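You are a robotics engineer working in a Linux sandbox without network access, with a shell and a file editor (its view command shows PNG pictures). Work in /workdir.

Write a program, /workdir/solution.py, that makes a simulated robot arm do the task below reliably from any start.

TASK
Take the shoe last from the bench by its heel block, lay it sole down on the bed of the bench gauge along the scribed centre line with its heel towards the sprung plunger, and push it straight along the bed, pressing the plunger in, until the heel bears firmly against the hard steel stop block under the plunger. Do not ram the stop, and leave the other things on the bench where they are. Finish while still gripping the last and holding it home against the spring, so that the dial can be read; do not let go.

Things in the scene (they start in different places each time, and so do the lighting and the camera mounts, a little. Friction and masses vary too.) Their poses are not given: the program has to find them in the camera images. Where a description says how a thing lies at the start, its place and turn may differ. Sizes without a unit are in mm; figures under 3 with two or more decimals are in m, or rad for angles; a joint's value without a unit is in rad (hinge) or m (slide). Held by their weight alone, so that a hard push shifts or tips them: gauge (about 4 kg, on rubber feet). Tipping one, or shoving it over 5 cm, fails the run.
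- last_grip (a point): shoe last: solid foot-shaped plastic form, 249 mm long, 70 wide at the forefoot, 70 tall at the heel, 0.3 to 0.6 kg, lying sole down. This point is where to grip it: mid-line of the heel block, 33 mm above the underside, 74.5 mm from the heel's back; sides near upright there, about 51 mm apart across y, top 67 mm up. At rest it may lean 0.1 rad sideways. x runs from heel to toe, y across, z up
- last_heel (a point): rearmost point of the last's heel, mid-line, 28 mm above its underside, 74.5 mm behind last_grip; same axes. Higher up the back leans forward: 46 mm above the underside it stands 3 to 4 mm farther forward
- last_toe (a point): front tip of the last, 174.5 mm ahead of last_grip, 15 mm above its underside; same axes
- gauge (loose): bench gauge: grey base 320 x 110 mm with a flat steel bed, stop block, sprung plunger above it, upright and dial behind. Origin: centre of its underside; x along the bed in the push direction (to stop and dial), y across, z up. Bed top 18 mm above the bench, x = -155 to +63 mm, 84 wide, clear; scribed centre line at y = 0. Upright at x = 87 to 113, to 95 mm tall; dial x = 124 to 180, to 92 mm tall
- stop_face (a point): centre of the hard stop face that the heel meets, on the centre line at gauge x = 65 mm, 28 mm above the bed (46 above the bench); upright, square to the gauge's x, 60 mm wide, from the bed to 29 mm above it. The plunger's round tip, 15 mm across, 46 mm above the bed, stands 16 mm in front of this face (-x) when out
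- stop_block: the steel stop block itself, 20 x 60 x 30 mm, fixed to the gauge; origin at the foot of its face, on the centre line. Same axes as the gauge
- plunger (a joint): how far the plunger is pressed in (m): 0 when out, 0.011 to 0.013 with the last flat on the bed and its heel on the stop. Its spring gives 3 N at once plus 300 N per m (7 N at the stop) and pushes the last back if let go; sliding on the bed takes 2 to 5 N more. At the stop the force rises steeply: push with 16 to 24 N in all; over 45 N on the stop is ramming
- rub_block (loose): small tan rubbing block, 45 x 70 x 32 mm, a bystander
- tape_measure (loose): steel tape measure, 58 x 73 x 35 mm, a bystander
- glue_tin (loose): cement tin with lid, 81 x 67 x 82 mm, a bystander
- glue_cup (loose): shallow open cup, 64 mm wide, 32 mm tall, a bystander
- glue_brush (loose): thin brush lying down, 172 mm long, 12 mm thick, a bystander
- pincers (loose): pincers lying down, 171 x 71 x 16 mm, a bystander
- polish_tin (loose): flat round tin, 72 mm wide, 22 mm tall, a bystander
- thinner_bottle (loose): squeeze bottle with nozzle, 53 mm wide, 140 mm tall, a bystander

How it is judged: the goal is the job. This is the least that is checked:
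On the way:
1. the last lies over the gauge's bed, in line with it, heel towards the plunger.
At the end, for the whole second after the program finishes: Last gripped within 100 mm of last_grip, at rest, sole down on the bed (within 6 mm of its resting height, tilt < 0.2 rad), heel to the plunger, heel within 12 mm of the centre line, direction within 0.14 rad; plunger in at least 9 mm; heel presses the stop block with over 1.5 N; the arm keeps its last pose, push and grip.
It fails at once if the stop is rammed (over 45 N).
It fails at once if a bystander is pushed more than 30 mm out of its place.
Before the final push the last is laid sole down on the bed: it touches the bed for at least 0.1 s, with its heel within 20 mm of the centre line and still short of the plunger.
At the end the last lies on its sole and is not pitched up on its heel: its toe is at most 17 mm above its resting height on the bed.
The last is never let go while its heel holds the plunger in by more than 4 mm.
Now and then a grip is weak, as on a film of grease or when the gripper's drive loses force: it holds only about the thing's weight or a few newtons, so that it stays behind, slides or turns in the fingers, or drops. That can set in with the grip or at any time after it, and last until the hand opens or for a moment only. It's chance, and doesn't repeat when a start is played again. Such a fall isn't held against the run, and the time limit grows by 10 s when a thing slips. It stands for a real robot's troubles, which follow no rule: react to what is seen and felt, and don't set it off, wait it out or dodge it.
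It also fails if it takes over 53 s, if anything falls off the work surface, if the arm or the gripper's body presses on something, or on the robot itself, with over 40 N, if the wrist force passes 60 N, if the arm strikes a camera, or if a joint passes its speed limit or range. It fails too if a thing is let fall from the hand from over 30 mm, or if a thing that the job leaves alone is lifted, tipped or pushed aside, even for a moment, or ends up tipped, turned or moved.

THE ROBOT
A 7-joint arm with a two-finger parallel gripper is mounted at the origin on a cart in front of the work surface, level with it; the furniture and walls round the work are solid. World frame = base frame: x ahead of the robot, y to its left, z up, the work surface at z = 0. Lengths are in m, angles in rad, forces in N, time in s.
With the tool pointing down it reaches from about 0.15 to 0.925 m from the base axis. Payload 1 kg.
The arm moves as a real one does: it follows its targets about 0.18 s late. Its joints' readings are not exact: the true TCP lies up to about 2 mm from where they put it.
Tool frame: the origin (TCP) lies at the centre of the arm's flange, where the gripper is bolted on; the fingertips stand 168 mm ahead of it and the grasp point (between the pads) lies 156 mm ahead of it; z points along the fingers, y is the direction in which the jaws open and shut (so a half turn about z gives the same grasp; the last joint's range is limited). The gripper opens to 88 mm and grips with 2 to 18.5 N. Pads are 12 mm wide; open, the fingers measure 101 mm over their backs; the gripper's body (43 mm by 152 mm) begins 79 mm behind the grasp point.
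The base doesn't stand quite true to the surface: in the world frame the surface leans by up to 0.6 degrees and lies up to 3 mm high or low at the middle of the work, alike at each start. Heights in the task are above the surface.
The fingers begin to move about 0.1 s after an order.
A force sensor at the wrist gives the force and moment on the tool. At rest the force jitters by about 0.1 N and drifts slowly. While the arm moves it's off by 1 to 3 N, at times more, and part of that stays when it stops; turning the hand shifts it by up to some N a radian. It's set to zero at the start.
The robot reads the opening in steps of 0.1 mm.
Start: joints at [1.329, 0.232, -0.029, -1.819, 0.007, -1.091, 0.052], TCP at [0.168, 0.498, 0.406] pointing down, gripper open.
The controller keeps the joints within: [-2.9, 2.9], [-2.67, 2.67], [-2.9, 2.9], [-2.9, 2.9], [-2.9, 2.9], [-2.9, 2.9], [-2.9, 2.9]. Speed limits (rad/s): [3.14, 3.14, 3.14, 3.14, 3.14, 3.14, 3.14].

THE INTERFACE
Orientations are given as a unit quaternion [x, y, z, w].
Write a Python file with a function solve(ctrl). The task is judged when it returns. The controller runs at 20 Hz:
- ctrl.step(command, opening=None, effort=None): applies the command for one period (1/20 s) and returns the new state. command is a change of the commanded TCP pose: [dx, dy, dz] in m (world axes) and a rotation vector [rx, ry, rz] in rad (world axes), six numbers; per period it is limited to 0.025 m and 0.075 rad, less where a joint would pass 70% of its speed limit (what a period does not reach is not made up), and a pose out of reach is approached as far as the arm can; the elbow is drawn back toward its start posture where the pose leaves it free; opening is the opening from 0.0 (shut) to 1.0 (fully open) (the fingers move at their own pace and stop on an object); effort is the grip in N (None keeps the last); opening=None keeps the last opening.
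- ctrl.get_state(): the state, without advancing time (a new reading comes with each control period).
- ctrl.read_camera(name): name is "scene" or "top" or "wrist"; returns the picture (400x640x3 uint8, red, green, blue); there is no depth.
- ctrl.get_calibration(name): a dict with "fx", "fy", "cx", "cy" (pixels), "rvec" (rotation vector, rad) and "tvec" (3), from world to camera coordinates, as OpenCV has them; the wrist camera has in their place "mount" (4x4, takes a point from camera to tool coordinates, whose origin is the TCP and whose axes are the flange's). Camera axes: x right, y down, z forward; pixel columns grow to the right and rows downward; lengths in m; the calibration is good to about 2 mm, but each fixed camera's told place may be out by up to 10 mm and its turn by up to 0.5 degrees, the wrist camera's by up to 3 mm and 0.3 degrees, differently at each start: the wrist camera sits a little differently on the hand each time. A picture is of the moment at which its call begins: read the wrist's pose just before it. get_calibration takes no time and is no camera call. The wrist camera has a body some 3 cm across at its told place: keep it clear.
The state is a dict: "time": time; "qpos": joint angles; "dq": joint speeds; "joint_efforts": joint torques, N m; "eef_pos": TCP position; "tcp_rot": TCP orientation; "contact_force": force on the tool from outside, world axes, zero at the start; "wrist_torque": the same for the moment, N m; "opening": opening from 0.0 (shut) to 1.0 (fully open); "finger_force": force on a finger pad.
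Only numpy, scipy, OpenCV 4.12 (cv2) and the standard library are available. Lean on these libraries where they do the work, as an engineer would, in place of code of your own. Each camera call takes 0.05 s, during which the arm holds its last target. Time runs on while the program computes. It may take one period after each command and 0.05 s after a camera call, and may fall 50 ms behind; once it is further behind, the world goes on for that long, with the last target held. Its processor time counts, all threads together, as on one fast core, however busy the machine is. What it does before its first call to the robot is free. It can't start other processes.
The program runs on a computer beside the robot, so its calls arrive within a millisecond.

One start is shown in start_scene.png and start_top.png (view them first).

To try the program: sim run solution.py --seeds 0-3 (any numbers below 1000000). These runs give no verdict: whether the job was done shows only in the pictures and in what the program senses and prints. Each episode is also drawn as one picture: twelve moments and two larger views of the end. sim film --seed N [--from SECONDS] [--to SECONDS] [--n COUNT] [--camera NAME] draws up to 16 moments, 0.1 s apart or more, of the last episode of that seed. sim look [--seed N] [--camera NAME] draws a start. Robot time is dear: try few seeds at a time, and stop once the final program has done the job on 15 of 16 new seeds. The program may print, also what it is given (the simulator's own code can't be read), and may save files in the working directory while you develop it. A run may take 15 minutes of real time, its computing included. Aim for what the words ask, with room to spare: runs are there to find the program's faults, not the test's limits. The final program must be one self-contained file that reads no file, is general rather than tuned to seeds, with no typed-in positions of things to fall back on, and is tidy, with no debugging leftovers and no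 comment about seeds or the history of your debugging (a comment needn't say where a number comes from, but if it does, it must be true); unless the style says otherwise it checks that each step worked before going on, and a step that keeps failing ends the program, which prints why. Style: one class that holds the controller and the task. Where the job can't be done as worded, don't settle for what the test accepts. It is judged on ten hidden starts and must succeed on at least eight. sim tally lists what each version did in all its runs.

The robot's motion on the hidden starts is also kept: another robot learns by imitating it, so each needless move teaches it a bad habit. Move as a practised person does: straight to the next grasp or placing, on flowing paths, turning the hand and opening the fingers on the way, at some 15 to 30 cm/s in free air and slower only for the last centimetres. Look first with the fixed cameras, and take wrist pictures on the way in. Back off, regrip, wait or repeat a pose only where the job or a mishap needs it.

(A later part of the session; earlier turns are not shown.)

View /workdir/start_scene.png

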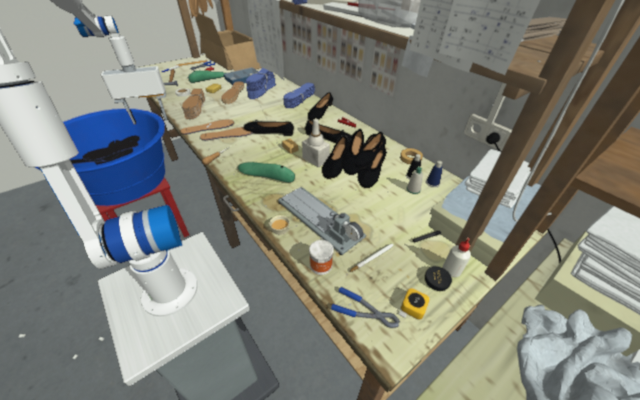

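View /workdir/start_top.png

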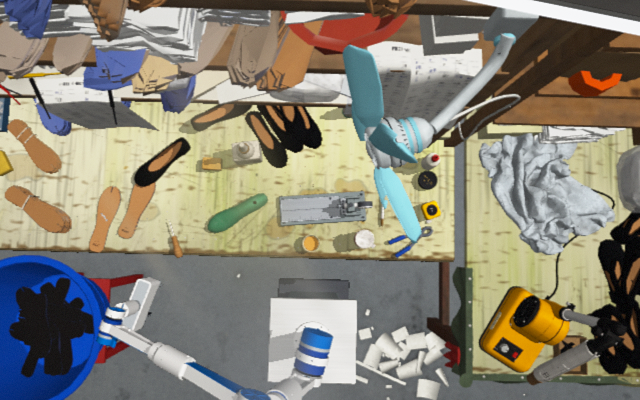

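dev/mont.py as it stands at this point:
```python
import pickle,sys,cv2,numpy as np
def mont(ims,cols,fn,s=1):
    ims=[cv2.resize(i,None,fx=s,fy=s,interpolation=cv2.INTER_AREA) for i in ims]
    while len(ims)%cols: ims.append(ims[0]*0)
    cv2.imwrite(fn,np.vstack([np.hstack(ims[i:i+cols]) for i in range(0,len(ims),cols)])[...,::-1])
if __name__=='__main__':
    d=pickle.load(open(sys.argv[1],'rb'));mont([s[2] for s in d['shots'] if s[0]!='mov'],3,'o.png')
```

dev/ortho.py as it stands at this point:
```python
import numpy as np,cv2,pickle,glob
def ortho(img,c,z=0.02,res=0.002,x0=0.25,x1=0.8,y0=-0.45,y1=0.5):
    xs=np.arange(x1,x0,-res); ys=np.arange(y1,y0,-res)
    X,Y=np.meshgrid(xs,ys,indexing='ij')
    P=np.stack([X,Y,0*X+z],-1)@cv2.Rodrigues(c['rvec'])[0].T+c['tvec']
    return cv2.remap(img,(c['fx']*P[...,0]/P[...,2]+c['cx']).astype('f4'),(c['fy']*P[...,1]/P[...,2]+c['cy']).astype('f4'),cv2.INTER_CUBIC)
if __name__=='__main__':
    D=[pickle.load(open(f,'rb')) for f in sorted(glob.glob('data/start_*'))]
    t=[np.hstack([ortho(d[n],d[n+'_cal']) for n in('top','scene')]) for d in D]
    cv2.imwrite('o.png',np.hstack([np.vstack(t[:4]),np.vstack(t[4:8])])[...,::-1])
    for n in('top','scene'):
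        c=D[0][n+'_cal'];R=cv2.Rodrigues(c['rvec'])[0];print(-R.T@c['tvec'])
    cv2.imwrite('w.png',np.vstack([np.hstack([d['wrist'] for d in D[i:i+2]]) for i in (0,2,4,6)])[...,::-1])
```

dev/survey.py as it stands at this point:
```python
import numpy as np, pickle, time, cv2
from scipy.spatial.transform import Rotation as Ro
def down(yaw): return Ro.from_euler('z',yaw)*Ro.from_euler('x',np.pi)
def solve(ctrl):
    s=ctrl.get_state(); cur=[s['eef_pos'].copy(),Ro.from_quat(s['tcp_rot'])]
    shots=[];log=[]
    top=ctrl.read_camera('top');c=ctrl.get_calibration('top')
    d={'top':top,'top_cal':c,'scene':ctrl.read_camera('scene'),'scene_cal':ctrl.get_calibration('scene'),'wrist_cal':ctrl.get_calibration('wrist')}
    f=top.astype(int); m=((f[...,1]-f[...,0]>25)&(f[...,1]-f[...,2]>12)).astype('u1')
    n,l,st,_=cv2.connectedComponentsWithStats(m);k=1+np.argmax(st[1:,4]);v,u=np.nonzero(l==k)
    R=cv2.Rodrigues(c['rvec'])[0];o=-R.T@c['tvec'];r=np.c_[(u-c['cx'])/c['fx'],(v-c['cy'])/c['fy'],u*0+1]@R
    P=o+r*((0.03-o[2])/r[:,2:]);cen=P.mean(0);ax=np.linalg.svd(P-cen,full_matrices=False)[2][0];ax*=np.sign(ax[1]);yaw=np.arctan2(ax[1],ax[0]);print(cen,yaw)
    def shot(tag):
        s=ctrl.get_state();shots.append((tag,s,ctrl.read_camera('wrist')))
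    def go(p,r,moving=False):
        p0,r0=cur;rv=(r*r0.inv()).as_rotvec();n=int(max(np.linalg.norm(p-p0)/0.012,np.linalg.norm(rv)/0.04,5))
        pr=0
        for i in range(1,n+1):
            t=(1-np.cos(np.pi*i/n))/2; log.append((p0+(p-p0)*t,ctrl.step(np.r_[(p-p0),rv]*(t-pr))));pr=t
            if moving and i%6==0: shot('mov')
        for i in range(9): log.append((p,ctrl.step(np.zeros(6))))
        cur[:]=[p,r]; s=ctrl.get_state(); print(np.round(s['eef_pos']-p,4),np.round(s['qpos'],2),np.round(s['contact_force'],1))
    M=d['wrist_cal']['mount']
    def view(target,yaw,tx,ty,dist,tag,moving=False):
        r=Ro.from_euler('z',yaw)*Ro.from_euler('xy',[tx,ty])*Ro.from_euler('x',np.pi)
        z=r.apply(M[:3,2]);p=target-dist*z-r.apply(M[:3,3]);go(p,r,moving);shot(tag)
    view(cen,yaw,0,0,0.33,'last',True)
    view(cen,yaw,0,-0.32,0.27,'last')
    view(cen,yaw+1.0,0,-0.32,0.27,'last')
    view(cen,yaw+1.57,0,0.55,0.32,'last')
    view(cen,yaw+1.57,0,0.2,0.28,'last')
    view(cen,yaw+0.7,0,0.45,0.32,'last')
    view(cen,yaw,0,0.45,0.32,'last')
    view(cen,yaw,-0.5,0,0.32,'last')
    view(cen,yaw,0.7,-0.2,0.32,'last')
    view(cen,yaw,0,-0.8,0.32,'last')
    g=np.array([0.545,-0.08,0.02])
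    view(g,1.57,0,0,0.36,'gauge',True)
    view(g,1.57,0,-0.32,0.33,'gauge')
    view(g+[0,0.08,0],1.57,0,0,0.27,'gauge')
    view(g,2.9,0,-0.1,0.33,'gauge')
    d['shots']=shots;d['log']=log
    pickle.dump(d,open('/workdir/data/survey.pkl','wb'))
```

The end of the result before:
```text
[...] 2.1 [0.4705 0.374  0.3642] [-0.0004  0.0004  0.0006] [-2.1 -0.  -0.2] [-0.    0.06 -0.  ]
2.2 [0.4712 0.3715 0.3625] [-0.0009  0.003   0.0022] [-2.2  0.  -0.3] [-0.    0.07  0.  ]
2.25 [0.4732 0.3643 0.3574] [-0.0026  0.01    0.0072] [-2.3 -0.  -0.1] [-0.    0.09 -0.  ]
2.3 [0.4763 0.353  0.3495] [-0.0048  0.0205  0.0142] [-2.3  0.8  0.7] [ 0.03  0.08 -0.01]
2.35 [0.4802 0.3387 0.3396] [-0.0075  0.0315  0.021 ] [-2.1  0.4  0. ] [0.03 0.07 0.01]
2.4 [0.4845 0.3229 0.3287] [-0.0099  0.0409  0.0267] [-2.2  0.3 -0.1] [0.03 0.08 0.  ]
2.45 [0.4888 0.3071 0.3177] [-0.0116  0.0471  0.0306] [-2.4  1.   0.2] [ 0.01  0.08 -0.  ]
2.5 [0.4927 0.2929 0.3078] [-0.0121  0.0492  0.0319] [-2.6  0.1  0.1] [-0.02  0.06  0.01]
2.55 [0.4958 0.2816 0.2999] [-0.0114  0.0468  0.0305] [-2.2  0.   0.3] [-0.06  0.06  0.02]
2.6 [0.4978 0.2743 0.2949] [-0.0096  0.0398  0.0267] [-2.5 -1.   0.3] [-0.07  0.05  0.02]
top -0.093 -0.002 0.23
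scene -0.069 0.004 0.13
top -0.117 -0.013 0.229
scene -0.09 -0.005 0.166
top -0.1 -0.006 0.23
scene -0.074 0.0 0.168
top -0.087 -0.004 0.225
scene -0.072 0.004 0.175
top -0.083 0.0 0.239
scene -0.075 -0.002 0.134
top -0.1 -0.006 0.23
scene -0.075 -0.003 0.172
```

```bash
cd /workdir; cat > solution.py <<'E'
"""Lay a shoe last on a bench gauge and hold it home against the stop.

Poses are 4x4 matrices in the world frame. The "hand" frame sits between the pads with the
last's axes (x heel to toe, z up), so a perfect grip makes the hand and last poses equal.
"""
from types import SimpleNamespace

import cv2
import numpy as np
from scipy.interpolate import BPoly, interp1d
from scipy.ndimage import map_coordinates
from scipy.optimize import least_squares
from scipy.spatial.transform import Rotation

PERIOD = 0.05
UP = np.array([0.0, 0.0, 1.0])

# Gripper
HAND_IN_TOOL = np.array([[1, 0, 0, 0], [0, -1, 0, 0], [0, 0, -1, 0.156], [0, 0, 0, 1.0]])
STROKE = 0.088
GRIP_FORCE = 18.5

# Last, with its origin at the grip point
GRIP_HEIGHT = 0.033
HEEL = np.array([-0.0745, 0.0, -0.005])
THIMBLE = np.array([-0.030, 0.0, 0.0343])  # the black hole on top of the heel block
# Sections fitted to wrist pictures: distance from the heel, half width, underside, top (mm)
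SECTIONS = np.array([
    [0, 1.0, 25.1, 30.9], [2, 11.9, 15.5, 42.9], [8, 17.3, 3.3, 48.6], [20, 22.8, 0.0, 56.0],
    [40, 25.4, 0.0, 62.6], [74.5, 24.8, 0.0, 67.1], [105, 24.4, 0.0, 62.3],
    [135, 27.5, 0.4, 55.0], [165, 32.6, 0.6, 46.3], [190, 33.7, 0.4, 41.8],
    [215, 30.4, 4.3, 34.4], [235, 21.4, 5.4, 28.5], [245, 11.8, 6.5, 24.8],
    [249, 1.0, 11.3, 18.4]]) / 1000

# Gauge, with its origin at the centre of its underside
BASE_HALF_LENGTH, BASE_HALF_WIDTH = 0.160, 0.055
BASE_BOTTOM, BASE_TOP = 0.003, 0.012
BED_TOP = 0.018
STOP_X = 0.065
LAY_X = 0.035  # where the heel is laid down, well short of the plunger


# ---------------------------------------------------------------- geometry

def pose(position=(0, 0, 0), roll=0.0, pitch=0.0, yaw=0.0):
    matrix = np.eye(4)
    matrix[:3, :3] = Rotation.from_euler("xyz", [roll, pitch, yaw]).as_matrix()
    matrix[:3, 3] = position
    return matrix


def motion(position, rotvec):
    matrix = np.eye(4)
    matrix[:3, :3] = cv2.Rodrigues(np.asarray(rotvec, float))[0]
    matrix[:3, 3] = np.ravel(position)
    return matrix


def angles(frame):
    """Roll, pitch and yaw of a pose."""
    return Rotation.from_matrix(frame[:3, :3]).as_euler("xyz")


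def transform(frame, points):
    return points @ frame[:3, :3].T + frame[:3, 3]


def difference(to, origin):
    """Shift and rotation vector, in world axes, that take one pose to another."""
    turn = Rotation.from_matrix(to[:3, :3] @ origin[:3, :3].T).as_rotvec()
    return np.r_[to[:3, 3] - origin[:3, 3], turn]


def displaced(frame, change):
    result = motion(frame[:3, 3] + change[:3], change[3:])
    result[:3, :3] = result[:3, :3] @ frame[:3, :3]
    return result


def last_surface():
    """Rings of points on the last, and their normals."""
    count = len(SECTIONS)
    rings = interp1d(np.arange(count), SECTIONS, axis=0)(np.linspace(0, count - 1, 3 * count - 2))
    x, half_width, bottom, top = rings.T[:, :, None]
    around = np.linspace(0, 2 * np.pi, 32, endpoint=False)
    cos, sin = np.cos(around), np.sin(around)
    points = np.stack(np.broadcast_arrays(
        x + HEEL[0], half_width * cos * (1 - 0.096 * sin),
        (top + bottom) / 2 + (top - bottom) / 2 * sin - GRIP_HEIGHT), axis=-1)
    normals = np.cross(np.roll(points, -1, 1) - np.roll(points, 1, 1), np.gradient(points, axis=0))
    return points, normals / np.linalg.norm(normals, axis=2, keepdims=True)


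LAST_POINTS, LAST_NORMALS = last_surface()


def last_outline(eye):
    """Points of the last that form its outline when seen from `eye` (both in its own frame)."""
    facing = (LAST_NORMALS * (LAST_POINTS - eye)).sum(2).ravel()
    index = np.arange(facing.size).reshape(LAST_POINTS.shape[:2])
    a = np.r_[index.ravel(), index[:-1].ravel()]
    b = np.r_[np.roll(index, -1, 1).ravel(), index[1:].ravel()]
    grazing = facing[a] * facing[b] < 0
    a, b = a[grazing], b[grazing]
    share = (facing[a] / (facing[a] - facing[b]))[:, None]
    points = LAST_POINTS.reshape(-1, 3)
    return points[a] * (1 - share) + points[b] * share


def gauge_outline(eye):
    """Points on the sides and the open end of the gauge's base, as seen from `eye`."""
    def height(side_visible):
        return BASE_BOTTOM if side_visible else BASE_TOP
    points = [(x, side * BASE_HALF_WIDTH, height(side * eye[1] > BASE_HALF_WIDTH))
              for side in (-1, 1) for x in np.linspace(-0.135, 0.085, 45)]
    points += [(-BASE_HALF_LENGTH, y, height(eye[0] < -BASE_HALF_LENGTH))
               for y in np.linspace(-0.048, 0.048, 33)]
    return np.array(points)


# ---------------------------------------------------------------- vision

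def project(view, points):
    seen = transform(view.from_world, points)
    return seen[..., :2] / np.maximum(seen[..., 2:], 0.01) * view.focal + view.centre


def disc(size):
    return cv2.getStructuringElement(cv2.MORPH_ELLIPSE, (size, size))


def colours(image):
    """How green and how blue each pixel is, whatever the shading, and its brightness."""
    red, green, blue = cv2.split(cv2.GaussianBlur(image.astype(np.float32), (3, 3), 0.6))
    total = red + green + blue + 20
    is_green = ((green - red) / total > 0.075) & (green > blue)
    return is_green.astype(np.uint8), (blue - (red + green) / 2) / total, total


def signed_distance(mask):
    """Pixels to the mask's edge, negative inside."""
    return (cv2.distanceTransform(1 - mask, cv2.DIST_L2, 5)
            - cv2.distanceTransform(mask, cv2.DIST_L2, 5) + mask - 0.5)


def finger_mask(view, hand, opening):
    """The part of a wrist picture that the fingers may cover."""
    gap = opening * STROKE / 2
    mask = np.zeros(view.green.shape, np.uint8)
    for side in (-1, 1):
        blade = [(x * width, side * (gap + y), z) for x in (-1, 1)
                 for width, z, thickness in ((0.007, -0.013, 0.007), (0.014, 0.055, 0.016))
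                 for y in (0, thickness)]
        carriage = [(x * 0.014, side * (gap + y), z)
                    for x in (-1, 1) for y in (0, 0.07) for z in (0.055, 0.08)]
        for corners in (blade, carriage):
            pixels = project(view, transform(hand, np.array(corners)))
            hull = cv2.convexHull(pixels.astype(np.int32))
            cv2.fillConvexPoly(mask, hull, 1)
            cv2.polylines(mask, [hull], True, 1, 20)
    return mask


def fit_outline(view, outline, mask, hidden, guess, prior, spread, mark=None):
    """Pose whose outline lies on the mask's edge, and the shares in view and in agreement.

    `spread` is the uncertainty of `prior` (shifts, then turns, in world axes); `mark` is an
    optional pair of a model point and the pixel at which it is seen.
    """
    distance = signed_distance(mask)
    size = np.array(mask.shape[::-1])

    def gaps(frame, points):
        pixels = project(view, transform(frame, points))
        return map_coordinates(distance, pixels.T[::-1], order=1, mode="nearest")

    def residuals(scaled, points, tolerance):
        frame = displaced(prior, scaled * spread)
        errors = gaps(frame, points)
        errors = np.sign(errors) * tolerance * np.sqrt(np.log1p((errors / tolerance) ** 2))
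        if mark is not None:
            errors = np.r_[errors, 2 * (project(view, transform(frame, mark[0])) - mark[1])]
        return np.r_[errors / 2, scaled]

    frame, scaled = guess, difference(guess, prior) / spread
    for tolerance in (8.0, 2.0, 1.0):
        points = outline(np.linalg.inv(view.from_world @ frame)[:3, 3])
        pixels = project(view, transform(frame, points))
        column, row = np.clip(pixels, 0, size - 1).astype(int).T
        usable = ((pixels > 4) & (pixels < size - 5)).all(1) & (hidden[row, column] == 0)
        if usable.sum() < 15:
            return SimpleNamespace(pose=guess, in_view=0.0, agreement=0.0)
        points = points[usable]
        scaled = least_squares(residuals, scaled, args=(points, tolerance),
                               ftol=1e-2, max_nfev=8).x
        frame = displaced(prior, scaled * spread)
    return SimpleNamespace(pose=frame, in_view=usable.mean(),
                           agreement=np.mean(np.abs(gaps(frame, points)) < 2.5))


def last_silhouette(view):
    """Mask of the green in a picture with its holes filled, and the thimble's pixel if seen."""
    contours = cv2.findContours(view.green, cv2.RETR_EXTERNAL, cv2.CHAIN_APPROX_SIMPLE)[0]
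    mask = np.zeros_like(view.green)
    cv2.drawContours(mask, [c for c in contours if cv2.contourArea(c) > 200], -1, 1, -1)
    dark = view.brightness < 0.65 * cv2.mean(view.brightness, view.green)[0]
    holes = mask & (1 - view.green) & dark
    count, _, stats, centres = cv2.connectedComponentsWithStats(holes)
    best = 1 + np.argmax(stats[1:, cv2.CC_STAT_AREA]) if count > 1 else 0
    return mask, centres[best] if best and stats[best, cv2.CC_STAT_AREA] > 25 else None


def fit_last(view, guess, prior, spread):
    mask, thimble = last_silhouette(view)
    mark = None if thimble is None else (THIMBLE, thimble)
    return fit_outline(view, last_outline, mask, view.hidden, guess, prior, spread, mark)


def fit_gauge(view, prior, spread):
    """Fit the edge between the grey base and the yellow bench."""
    mask = cv2.morphologyEx((view.blueness > -0.025).astype(np.uint8), cv2.MORPH_OPEN, disc(3))
    mask = cv2.morphologyEx(mask | view.green, cv2.MORPH_CLOSE, disc(3))
    hidden = view.hidden | cv2.dilate(cv2.erode(view.green, disc(3)), np.ones((17, 17), np.uint8))
    return fit_outline(view, gauge_outline, mask, hidden, prior, prior, spread)


def plan_view(view, layer, height, cell):
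    """A layer of a picture redrawn on the level plane in reach; rows follow x, columns y."""
    x, y = np.meshgrid(np.arange(0.15, 0.93, cell), np.arange(-0.8, 0.8, cell), indexing="ij")
    grid = np.dstack([x, y, np.full_like(x, height)])
    pixels = project(view, grid).astype(np.float32)
    return cv2.remap(layer.astype(np.float32), pixels, None, cv2.INTER_LINEAR), grid


def find_last(view):
    """Fit the last to each green patch of its size, both ways round, and keep the best."""
    green, grid = plan_view(view, view.green, GRIP_HEIGHT, 0.004)
    count, labels, stats, _ = cv2.connectedComponentsWithStats((green > 0.5).astype(np.uint8))
    areas = stats[:, cv2.CC_STAT_AREA] * 0.004 ** 2
    spread = np.array([0.03, 0.03, 0.002, 0.02, 0.02, 0.3])
    fits = []
    for label in np.flatnonzero((areas > 0.007) & (areas < 0.025)):
        points = grid[labels == label]
        centre = points.mean(0)
        axis = np.linalg.svd(points - centre, full_matrices=False)[2][0]
        if not 0.2 < np.ptp(points @ axis) < 0.32:
            continue
        for toe in (axis, -axis):
            guess = pose(centre - 0.055 * toe, yaw=np.arctan2(toe[1], toe[0]))
            fit = fit_outline(view, last_outline, last_silhouette(view)[0], view.hidden,
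                              guess, guess, spread)
            fits.append(fit)
    return min(fits, key=lambda fit: fit.error, default=None)
E
echo
```

```bash
cd /workdir; python3 - <<'E'
s=open('solution.py').read()
s=s.replace('''            return SimpleNamespace(pose=guess, in_view=0.0, agreement=0.0)''','''            return SimpleNamespace(pose=guess, in_view=0.0, agreement=0.0, error=np.inf)''')
s=s.replace('''    return SimpleNamespace(pose=frame, in_view=usable.mean(),
                           agreement=np.mean(np.abs(gaps(frame, points)) < 2.5))''','''    errors = np.abs(gaps(frame, points))
    return SimpleNamespace(pose=frame, in_view=usable.mean(), agreement=np.mean(errors < 2.5),
                           error=np.minimum(errors, 10).mean())''')
s=s.replace('''    mask = cv2.morphologyEx((view.blueness > -0.025).astype(np.uint8), cv2.MORPH_OPEN, disc(3))
''','''    mask = cv2.morphologyEx((view.greyness > 0.5).astype(np.uint8), cv2.MORPH_OPEN, disc(3))
''')
a=s.index('def colours');b=s.index('def signed_distance')
s=s[:a]+'''def make_view(image, calibration, from_world):
    """A picture's camera and its colour layers, which hardly depend on light or shade."""
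    red, green, blue = cv2.split(cv2.GaussianBlur(image.astype(np.float32), (3, 3), 0.6))
    brightness = red + green + blue + 20
    blueness = (blue - (red + green) / 2) / brightness
    sample = blueness[::8, ::8]
    bench = np.median(np.r_[sample[sample < -0.04], -0.08])
    return SimpleNamespace(
        from_world=from_world, focal=np.array([calibration["fx"], calibration["fy"]]),
        centre=np.array([calibration["cx"], calibration["cy"]]), brightness=brightness,
        green=(((green - red) / brightness > 0.075) & (green > blue)).astype(np.uint8),
        greyness=np.clip((blueness - np.float32(bench)) / 0.1, 0, 1),
        hidden=np.zeros(brightness.shape, np.uint8))


'''+s[b:]
s+='''

def find_gauge(views):
    """Search for a grey oblong with bench all round its smooth end; returns pose and score."""
    cell = 0.006
    grey = rough = 0
    for view in views:
        detail = np.abs(cv2.Laplacian(np.log(view.brightness), cv2.CV_32F))
        lit = view.brightness > 0.3 * np.median(view.brightness[::8, ::8])
        layer, grid = plan_view(view, view.greyness * lit, BASE_TOP, cell)
        grey = grey + layer / len(views)
        rough = rough + plan_view(view, np.minimum(detail / 0.15, 1), BASE_TOP, cell)[0] / len(views)

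    side = int(np.hypot(*grey.shape))
    best_score, best = -np.inf, None
    for yaw in np.radians(np.arange(0, 360, 5)):
        # Turned so that rows follow the gauge's x and columns its y.
        to_plan = cv2.getRotationMatrix2D((side / 2, side / 2), np.degrees(yaw), 1)
        to_plan[:, 2] += (np.array(grey.shape[::-1]) - side) / 2
        sums = [cv2.integral(cv2.warpAffine(layer, to_plan, (side, side), flags=cv2.WARP_INVERSE_MAP),
                             sdepth=cv2.CV_32F) for layer in (grey, rough)]
        rim = 32

        def mean(table, x0, x1, y0, y1):
            def corner(x, y):
                return table[rim + x:side - rim + x, rim + y:side - rim + y]
            x0, x1, y0, y1 = (round(value / cell) for value in (x0, x1, y0, y1))
            return ((corner(x1, y1) - corner(x0, y1) - corner(x1, y0) + corner(x0, y0))
                    / ((x1 - x0) * (y1 - y0)))

        around = np.maximum.reduce([mean(sums[0], -0.16, 0.06, 0.06, 0.08),
                                    mean(sums[0], -0.16, 0.06, -0.08, -0.06),
                                    mean(sums[0], -0.186, -0.166, -0.05, 0.05)])
        score = (mean(sums[0], -0.155, 0.155, -0.05, 0.05) - around
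                 + mean(sums[1], 0.06, 0.16, -0.03, 0.03) - mean(sums[1], -0.14, 0, -0.03, 0.03))
        _, peak, _, place = cv2.minMaxLoc(score)
        if peak > best_score:
            column, row = to_plan @ [place[0] + rim - 0.5, place[1] + rim - 0.5, 1]
            best_score = peak
            best = pose([*(grid[0, 0, :2] + cell * np.array([row, column])), 0], yaw=yaw)
    return best, best_score
'''
open('solution.py','w').write(s)
E
cat > dev/tp.py <<'E'
import sys,pickle,glob,time;sys.path.insert(0,'.')
from solution import *
from mont import mont
cv2.setNumThreads(1)
np.set_printoptions(precision=4,suppress=True,linewidth=170)
def fv(d,n):c=d[n+'_cal'];return make_view(d[n],c,motion(c['tvec'],c['rvec']))
def draw(im,v,fr,ol,col):
    for q in project(v,transform(fr,ol(np.linalg.inv(v.from_world@fr)[:3,3]))):
        if abs(q).max()<2000: cv2.circle(im,tuple(q.round().astype(int)),0,col,-1)
def wv(st,img,wc):
    tool=motion(st['eef_pos'],Rotation.from_quat(st['tcp_rot']).as_rotvec());v=make_view(img,wc,np.linalg.inv(tool@wc['mount']));v.hidden=finger_mask(v,tool@HAND_IN_TOOL,st['opening']);return v
f6=lambda p:np.r_[p[:3,3],angles(p)]
if __name__=='__main__':
  ims=[]
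  for f in sorted(glob.glob('data/start_*')):
    d=pickle.load(open(f,'rb'));t=time.time();T,S=fv(d,'top'),fv(d,'scene');L=find_last(T);t1=time.time();g,sc=find_gauge([T,S]);t2=time.time()
    G=fit_gauge(T,g,np.array([.02,.02,.001,.001,.001,.1]));t3=time.time()
    print(f6(L.pose),round(L.error,2),f6(g)[[0,1,5]],round(sc,2),f6(G.pose)[[0,1,5]],round(G.agreement,2),np.diff([t,t1,t2,t3]))
    im=d['top'].copy();draw(im,T,L.pose,last_outline,(255,0,0));draw(im,T,G.pose,gauge_outline,(255,0,0));ims.append(cv2.resize(im[150:270,190:420],None,fx=2,fy=2))
  mont(ims,4,'o.png')
  d=pickle.load(open('data/survey.pkl','rb'));T,S=fv(d,'top'),fv(d,'scene');L=find_last(T).pose;g=fit_gauge(T,find_gauge([T,S])[0],np.array([.02,.02,.001,.001,.001,.1])).pose;ims=[];print(f6(L),f6(g))
  for tag,st,img in d['shots']:
    t=time.time();v=wv(st,img,d['wrist_cal']);t1=time.time();a=fit_last(v,L,L,np.array([.02,.02,.003,.15,.03,.1]));t2=time.time();b=fit_gauge(v,g,np.array([.015,.015,.002,.005,.005,.03]));t3=time.time()
    print(tag,f6(a.pose),np.round([a.in_view,a.agreement],2),f6(b.pose)[[0,1,2,5]],np.round([b.in_view,b.agreement],2),np.diff([t,t1,t2,t3]).round(3))
    if tag!='last':
        im=img.copy();im[v.hidden>0,2]+=60;draw(im,v,a.pose,last_outline,(255,0,0));draw(im,v,b.pose,gauge_outline,(255,0,0));ims.append(im)
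  mont(ims[1::2],3,'w.png')
E
python3 dev/tp.py
```

```text
[ 0.4966  0.3049  0.0329 -0.0003  0.0007  1.8287] 0.19 [ 0.549  -0.074  -1.5708] 1.27 [ 0.5467 -0.0752 -1.6214] 1.0 [0.1077 0.1499 0.0325]
[ 0.4333  0.2727  0.0328 -0.0014  0.0082  1.4519] 0.3 [ 0.5851 -0.0397 -1.309 ] 1.4 [ 0.584  -0.0423 -1.246 ] 1.0 [0.1318 0.1304 0.0263]
[0.4478 0.2989 0.0328 0.001  0.0035 1.0276] 0.2 [ 0.573  -0.152  -1.5708] 1.05 [ 0.5806 -0.1615 -1.5746] 0.93 [0.0739 0.1326 0.0278]
[0.4785 0.2448 0.0329 0.     0.003  1.7564] 0.23 [ 0.567  -0.074  -1.5708] 1.33 [ 0.5628 -0.0769 -1.6064] 1.0 [0.0662 0.1349 0.0227]
[ 0.4371  0.2603  0.0329 -0.0003  0.0052  1.1602] 0.34 [ 0.525   0.022  -1.5708] 1.28 [ 0.5178  0.0154 -1.5991] 1.0 [0.0753 0.1247 0.0266]
[0.4292 0.2842 0.0327 0.0005 0.012  1.5588] 0.48 [ 0.5959 -0.0803 -1.309 ] 1.33 [ 0.5963 -0.0892 -1.2822] 1.0 [0.0827 0.145  0.0284]
[ 0.476   0.2745  0.033  -0.0015  0.0109  1.3589] 0.47 [ 0.5908 -0.0638 -1.4835] 1.15 [ 0.5856 -0.0748 -1.4725] 1.0 [0.0899 0.1387 0.0212]
[ 0.4682  0.3017  0.0328 -0.0007  0.006   1.9504] 0.26 [ 0.531  -0.008  -1.5708] 1.25 [ 0.5358 -0.0094 -1.5304] 1.0 [0.0736 0.1336 0.0219]
[0.4966 0.3049 0.0329 0.0002 0.0015 1.8279] [ 0.5467 -0.0752 -0.     -0.      0.     -1.6211]
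mov [ 0.493   0.3022  0.0341 -0.0084  0.0001  1.8511] [0.74 1.  ] [ 0.5467 -0.0752 -0.     -1.6211] [0. 0.] [0.006 0.028 0.006]
mov [ 0.4921  0.3006  0.0342 -0.0586  0.0108  1.8432] [1. 1.] [ 0.5467 -0.0752 -0.     -1.6211] [0. 0.] [0.008 0.029 0.006]
mov [ 0.4916  0.3009  0.0332 -0.0126 -0.0431  1.8475] [0.57 1.  ] [ 0.5467 -0.0752 -0.     -1.6211] [0. 0.] [0.011 0.021 0.005]
mov [ 0.4912  0.2996  0.0354 -0.0514  0.0063  1.8381] [1. 1.] [ 0.5467 -0.0752 -0.     -1.6211] [0. 0.] [0.009 0.027 0.006]
last [ 0.4913  0.2996  0.0356 -0.0659  0.0077  1.8389] [1. 1.] [ 0.5467 -0.0752 -0.     -1.6211] [0. 0.] [0.013 0.034 0.015]
last [ 0.4912  0.3001  0.0352 -0.081   0.0123  1.841 ] [1. 1.] [ 0.5467 -0.0752 -0.     -1.6211] [0. 0.] [0.011 0.034 0.006]
last [ 0.4919  0.3022  0.0337 -0.0123  0.0115  1.835 ] [0.77 1.  ] [ 0.5467 -0.0752 -0.     -1.6211] [0. 0.] [0.01  0.025 0.005]
last [ 0.4958  0.3022  0.0351 -0.0106 -0.008   1.8749] [1.   0.99] [ 0.5529 -0.0827  0.0005 -1.6212] [0.32 1.  ] [0.009 0.032 0.026]
last [ 0.4947  0.301   0.0337 -0.0155 -0.0216  1.8644] [1. 1.] [ 0.549  -0.0816  0.0004 -1.6191] [0.27 1.  ] [0.01  0.024 0.022]
last [0.4942 0.3014 0.0339 0.0044 0.0254 1.8303] [1.   0.99] [ 0.5519 -0.0829 -0.0005 -1.6134] [0.38 0.98] [0.007 0.029 0.026]
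last [0.4918 0.2994 0.0347 0.0015 0.0225 1.8332] [1.   0.99] [ 0.547  -0.0883 -0.0001 -1.6159] [1. 1.] [0.011 0.028 0.026]
last [ 0.493   0.3001  0.0343 -0.0054  0.0033  1.8446] [1. 1.] [ 0.5478 -0.0852  0.0001 -1.6197] [0.27 1.  ] [0.011 0.033 0.025]
last [ 0.4903  0.3001  0.0345 -0.0078  0.0233  1.8465] [1.   0.99] [ 0.5467 -0.0752 -0.     -1.6211] [0. 0.] [0.016 0.032 0.007]
last [ 0.4906  0.3014  0.0345 -0.0827  0.0167  1.839 ] [1. 1.] [ 0.5467 -0.0752 -0.     -1.6211] [0. 0.] [0.012 0.028 0.007]
mov [ 0.4904  0.3013  0.0346 -0.0733  0.0181  1.8386] [1. 1.] [ 0.5467 -0.0752 -0.     -1.6211] [0. 0.] [0.011 0.031 0.007]
mov [ 0.4894  0.3011  0.0339 -0.0728  0.0348  1.8403] [0.62 1.  ] [ 0.5454 -0.0797 -0.0002 -1.6068] [0.31 1.  ] [0.013 0.026 0.023]
mov [0.4966 0.3049 0.0329 0.0002 0.0015 1.8279] [0. 0.] [ 0.5434 -0.0792 -0.0013 -1.6103] [0.89 1.  ] [0.013 0.007 0.029]
gauge [0.4966 0.3049 0.0329 0.0002 0.0015 1.8279] [0. 0.] [ 0.5423 -0.0789 -0.0014 -1.6113] [1. 1.] [0.017 0.009 0.031]
gauge [0.4966 0.3049 0.0329 0.0002 0.0015 1.8279] [0. 0.] [ 0.5425 -0.0776 -0.0016 -1.6091] [0.97 1.  ] [0.012 0.007 0.028]
gauge [0.4966 0.3049 0.0329 0.0002 0.0015 1.8279] [0. 0.] [ 0.5432 -0.0792 -0.0012 -1.6111] [0.88 1.  ] [0.008 0.006 0.023]
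gauge [0.4966 0.3049 0.0329 0.0002 0.0015 1.8279] [0. 0.] [ 0.5441 -0.0765 -0.0012 -1.6107] [1. 1.] [0.01  0.007 0.036]
```

View /workdir/w.png

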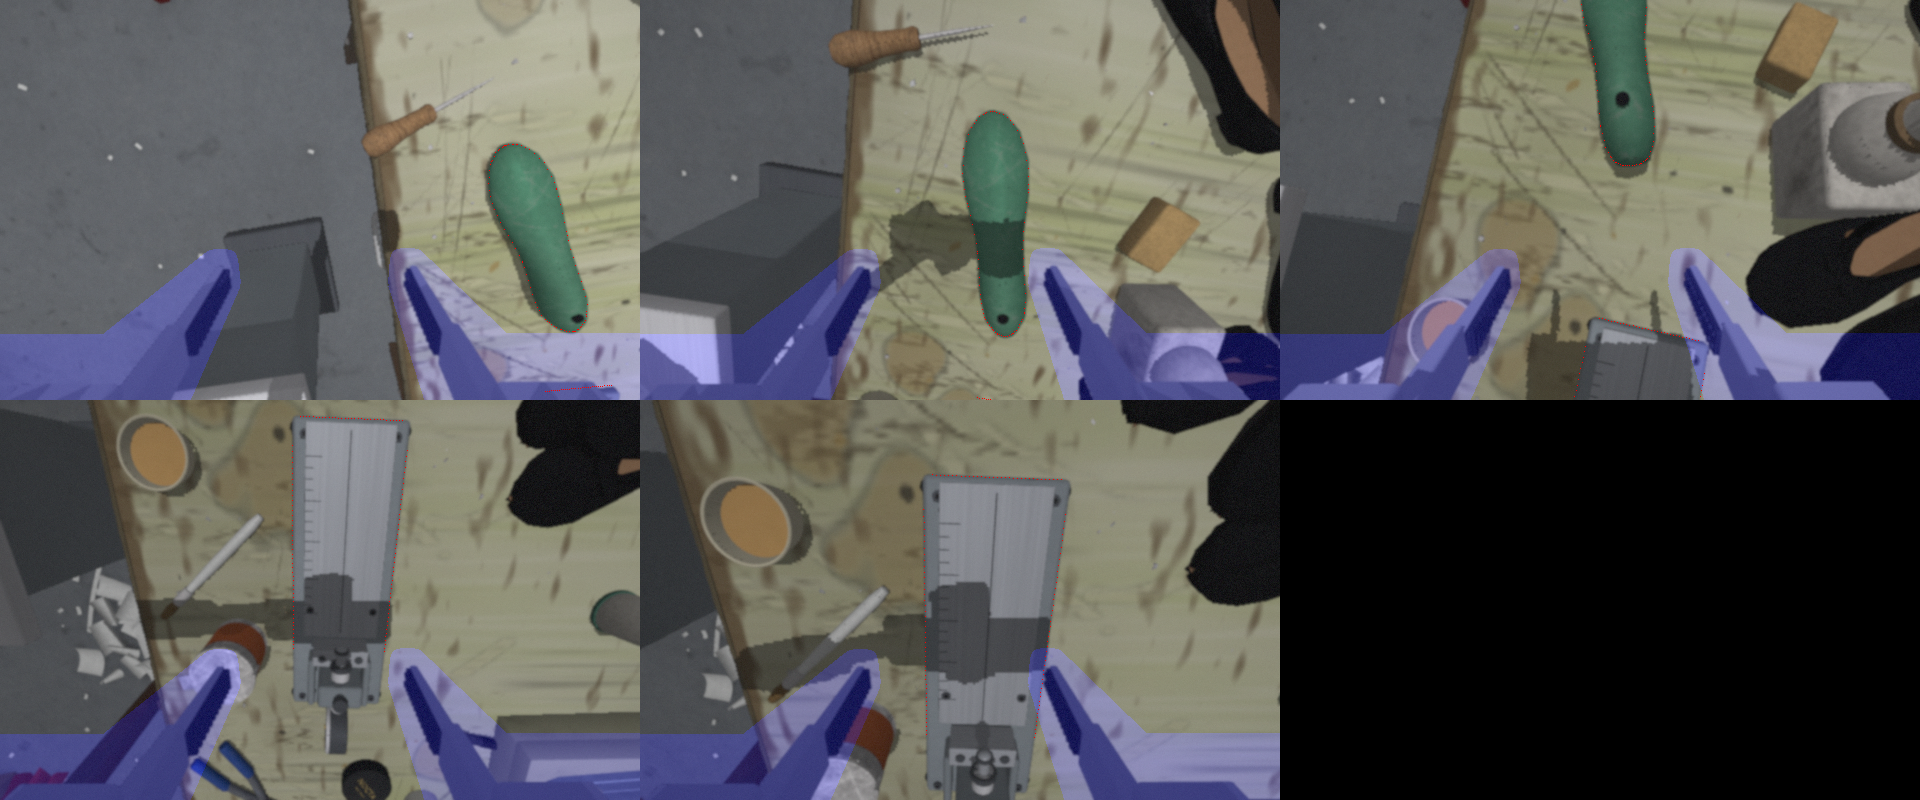

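```bash
cd /workdir; sed -i 's/for z in (0.055, 0.08)\]/for z in (0.065, 0.08)]/' solution.py; cp solution.py dev/base.py; cat > dev/exp1.py <<'E'
exec(open('/workdir/dev/base.py').read())
import pickle,time
cv2.setNumThreads(1)
np.set_printoptions(precision=4,suppress=True,linewidth=170)
f6=lambda p:np.r_[p[:3,3],angles(p)]
def solve(ctrl):
    log=[];shots=[];wc=ctrl.get_calibration('wrist')
    def tool():
        s=ctrl.get_state();return motion(s['eef_pos'],Rotation.from_quat(s['tcp_rot']).as_rotvec())
    def fixed(n):
        c=ctrl.get_calibration(n);return make_view(ctrl.read_camera(n),c,motion(c['tvec'],c['rvec']))
    def wrist(tag):
        t=tool();s=ctrl.get_state();im=ctrl.read_camera('wrist');shots.append((tag,s,im));v=make_view(im,wc,np.linalg.inv(t@wc['mount']));v.hidden=finger_mask(v,t@HAND_IN_TOOL,s['opening']);return v
    cmd=[tool()@HAND_IN_TOOL]
    def step(h,tag,**k):
        s=ctrl.step(difference(h@np.linalg.inv(HAND_IN_TOOL),cmd[0]@np.linalg.inv(HAND_IN_TOOL)),**k);cmd[0]=h;log.append((tag,h,s));return s
    def go(h,tag,v=.2,wait=6):
        a=cmd[0];d=difference(h,a);n=int(max(np.linalg.norm(d[:3])/v*20*1.5,np.linalg.norm(d[3:])/.03,3))
        for i in range(1,n+1):step(displaced(a,d*(1-np.cos(np.pi*i/n))/2),tag)
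        for i in range(wait):step(h,tag)
    T,S=fixed('top'),fixed('scene');L=find_last(T).pose;g=fit_gauge(T,find_gauge([T,S])[0],np.array([.02,.02,.001,.001,.001,.1])).pose
    flat=lambda L,z:pose([*L[:2,3],z],yaw=angles(L)[2])
    L0=L
    for z in(.17,.1):
        go(flat(L,z),'app',wait=2);L=fit_last(wrist('app'),L,L,np.array([.02,.02,.003,.15,.03,.1])).pose;print(f6(L))
    g[:2,3]+=(L-L0)[:2,3];print('g',f6(g))
    go(flat(L,.033),'app');wrist('open')
    for i in range(20):step(cmd[0],'close',opening=0,effort=18.5)
    def inhand(tag):
        h=tool()@HAND_IN_TOOL;f=fit_last(wrist(tag),h,h,np.array([.01,.01,.01,.1,.1,.1]));print(tag,f6(np.linalg.inv(h)@f.pose),f.in_view,f.agreement)
    inhand('grip');go(flat(L,.085),'lift');inhand('lift')
    lay=lambda z,x=LAY_X:g@pose([x+HEEL[0],0,BED_TOP+GRIP_HEIGHT+z],yaw=np.pi)
    for x,z in((-.06,.034),(LAY_X,.03),(LAY_X,.005)):
        go(lay(z,x),'carry',wait=3);f=fit_gauge(wrist('carry'),g,np.array([.008,.008,.002,.005,.005,.03]));g=f.pose;print('g',f6(g),f.in_view,f.agreement);inhand('carry')
    z=.005;f0=ctrl.get_state()['contact_force'][2]
    while z>-.012:
        z-=.0003;s=step(lay(z),'down')
        if s['contact_force'][2]>f0+7:break
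    go(lay(z),'down');inhand('down');x=LAY_X;f0=ctrl.get_state()['contact_force']
    while x<.085:
        x+=.0008 if x<.058 else .0003;s=step(lay(z,x),'push')
        if -(s['contact_force']-f0)@g[:3,0]>20:break
    go(cmd[0],'hold',wait=15);inhand('home')
    pickle.dump(dict(log=log,shots=shots,wrist_cal=wc,g=g,top=ctrl.read_camera('top'),scene=ctrl.read_camera('scene')),open('/workdir/data/exp1.pkl','wb'))
E
sim run dev/exp1.py --seeds 1; cat > dev/pl.py <<'E'
import sys,pickle;sys.path.insert(0,'.')
from solution import *
from mont import mont
np.set_printoptions(precision=1,suppress=True,linewidth=170)
d=pickle.load(open('data/exp1.pkl','rb'));G=np.linalg.inv(d['g'])
for i,(tag,h,s) in enumerate(d['log']):
    if tag=='app' or (tag in('carry',) and i%4) or (tag in('push','down','hold','lift') and i%2):continue
    a=motion(s['eef_pos'],Rotation.from_quat(s['tcp_rot']).as_rotvec())@HAND_IN_TOOL
    print(tag,round(s['time'],2),(G@h)[:3,3]*1e3,(G@a)[:3,3]*1e3,G[:3,:3]@s['contact_force'],(G[:3,:3]@s['wrist_torque']*100).round(),round(s['opening']*88,1),round(s['finger_force'],1))
mont([s[2] for s in d['shots'] if s[0]!='carry']+[s[2] for s in d['shots'] if s[0]=='carry'][::2]+[d['top'],d['scene']],3,'o.png')
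E
python3 dev/pl.py
```

```text
seed 1: stopped at 8.12 s: the program stopped with an error, or used up its computing time (8.12 s, 0.12 s of it while the program computed)
  peaks (forces smoothed over 0.04 s; joint_speed as a share of its limit): {'wrist_N': 17.48, 'joint_speed': 0.24}
  printed:
    <string>:187: RuntimeWarning: overflow encountered in square
    scipy/optimize/_numdiff.py:686: RuntimeWarning: invalid value encountered in subtract
      df = [f_eval - f0 for f_eval in f_evals]
    Traceback (most recent call last):
      File "/workdir/dev/exp1.py", line 34, in solve
        go(lay(z,x),'carry',wait=3);f=fit_gauge(wrist('carry'),g,np.array([.008,.008,.002,.005,.005,.03]));g=f.pose;print('g',f6(g),f.in_view,f.agreement);inhand('carry')
                                                                                                                                                           ~~~~~~^^^^^^^^^
      File "/workdir/dev/exp1.py", line 30, in inhand
        h=tool()@HAND_IN_TOOL;f=fit_last(wrist(tag),h,h,np.array([.01,.01,.01,.1,.1,.1]));print(tag,f6(np.linalg.inv(h)@f.pose),f.in_view,f.agreement)
                                ~~~~~~~~^^^^^^^^^^^^^^^^^^^^^^^^^^^^^^^^^^^^^^^^^^^^^^^^^
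      File "<string>", line 224, in fit_last
      File "<string>", line 201, in fit_outline
    ValueError: Residuals are not finite in the initial point.
    [ 0.4384  0.2564  0.0344 -0.0779  0.0253  1.4561]
    [ 0.4383  0.2561  0.035  -0.115   0.0259  1.4612]
    g [ 0.589  -0.0588 -0.     -0.      0.     -1.2457]
    grip [-0.0018  0.0018  0.004  -0.0222  0.0173 -0.0292] 0.31958762886597936 0.967741935483871
    lift [ 0.0012  0.0059 -0.0073  0.0005  0.0006 -0.0246] 0.30303030303030304 0.5
    g [ 0.5916 -0.061  -0.0006  0.0001 -0.0004 -1.2389] 0.5853658536585366 1.0
seed 1 drawn, picture: /workdir/pics/film_10_1.png
1 run
Traceback (most recent call last):
  File "/workdir/dev/pl.py", line 5, in <module>
    d=pickle.load(open('data/exp1.pkl','rb'));G=np.linalg.inv(d['g'])
                  ~~~~^^^^^^^^^^^^^^^^^^^^^^
FileNotFoundError: [Errno 2] No such file or directory: 'data/exp1.pkl'
```

View /workdir/pics/film_10_1.png

```bash
cd /workdir; sim film --seed 1 --from 4.5 --to 8.1 --n 12 --camera wrist
```

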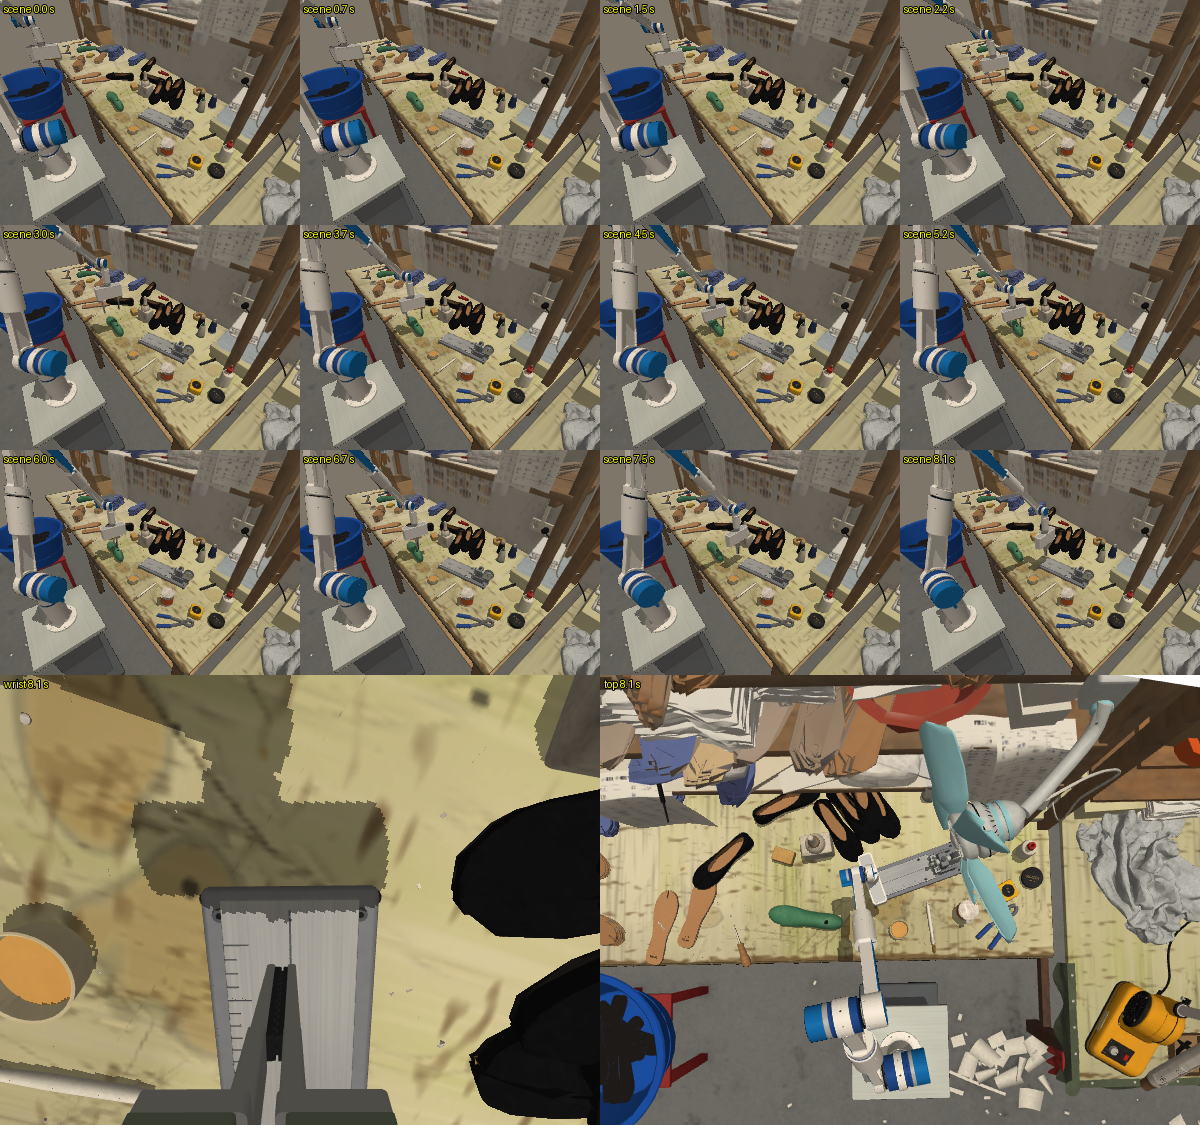

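```text
picture: /workdir/pics/part_0_1.png
```

View /workdir/pics/part_0_1.png

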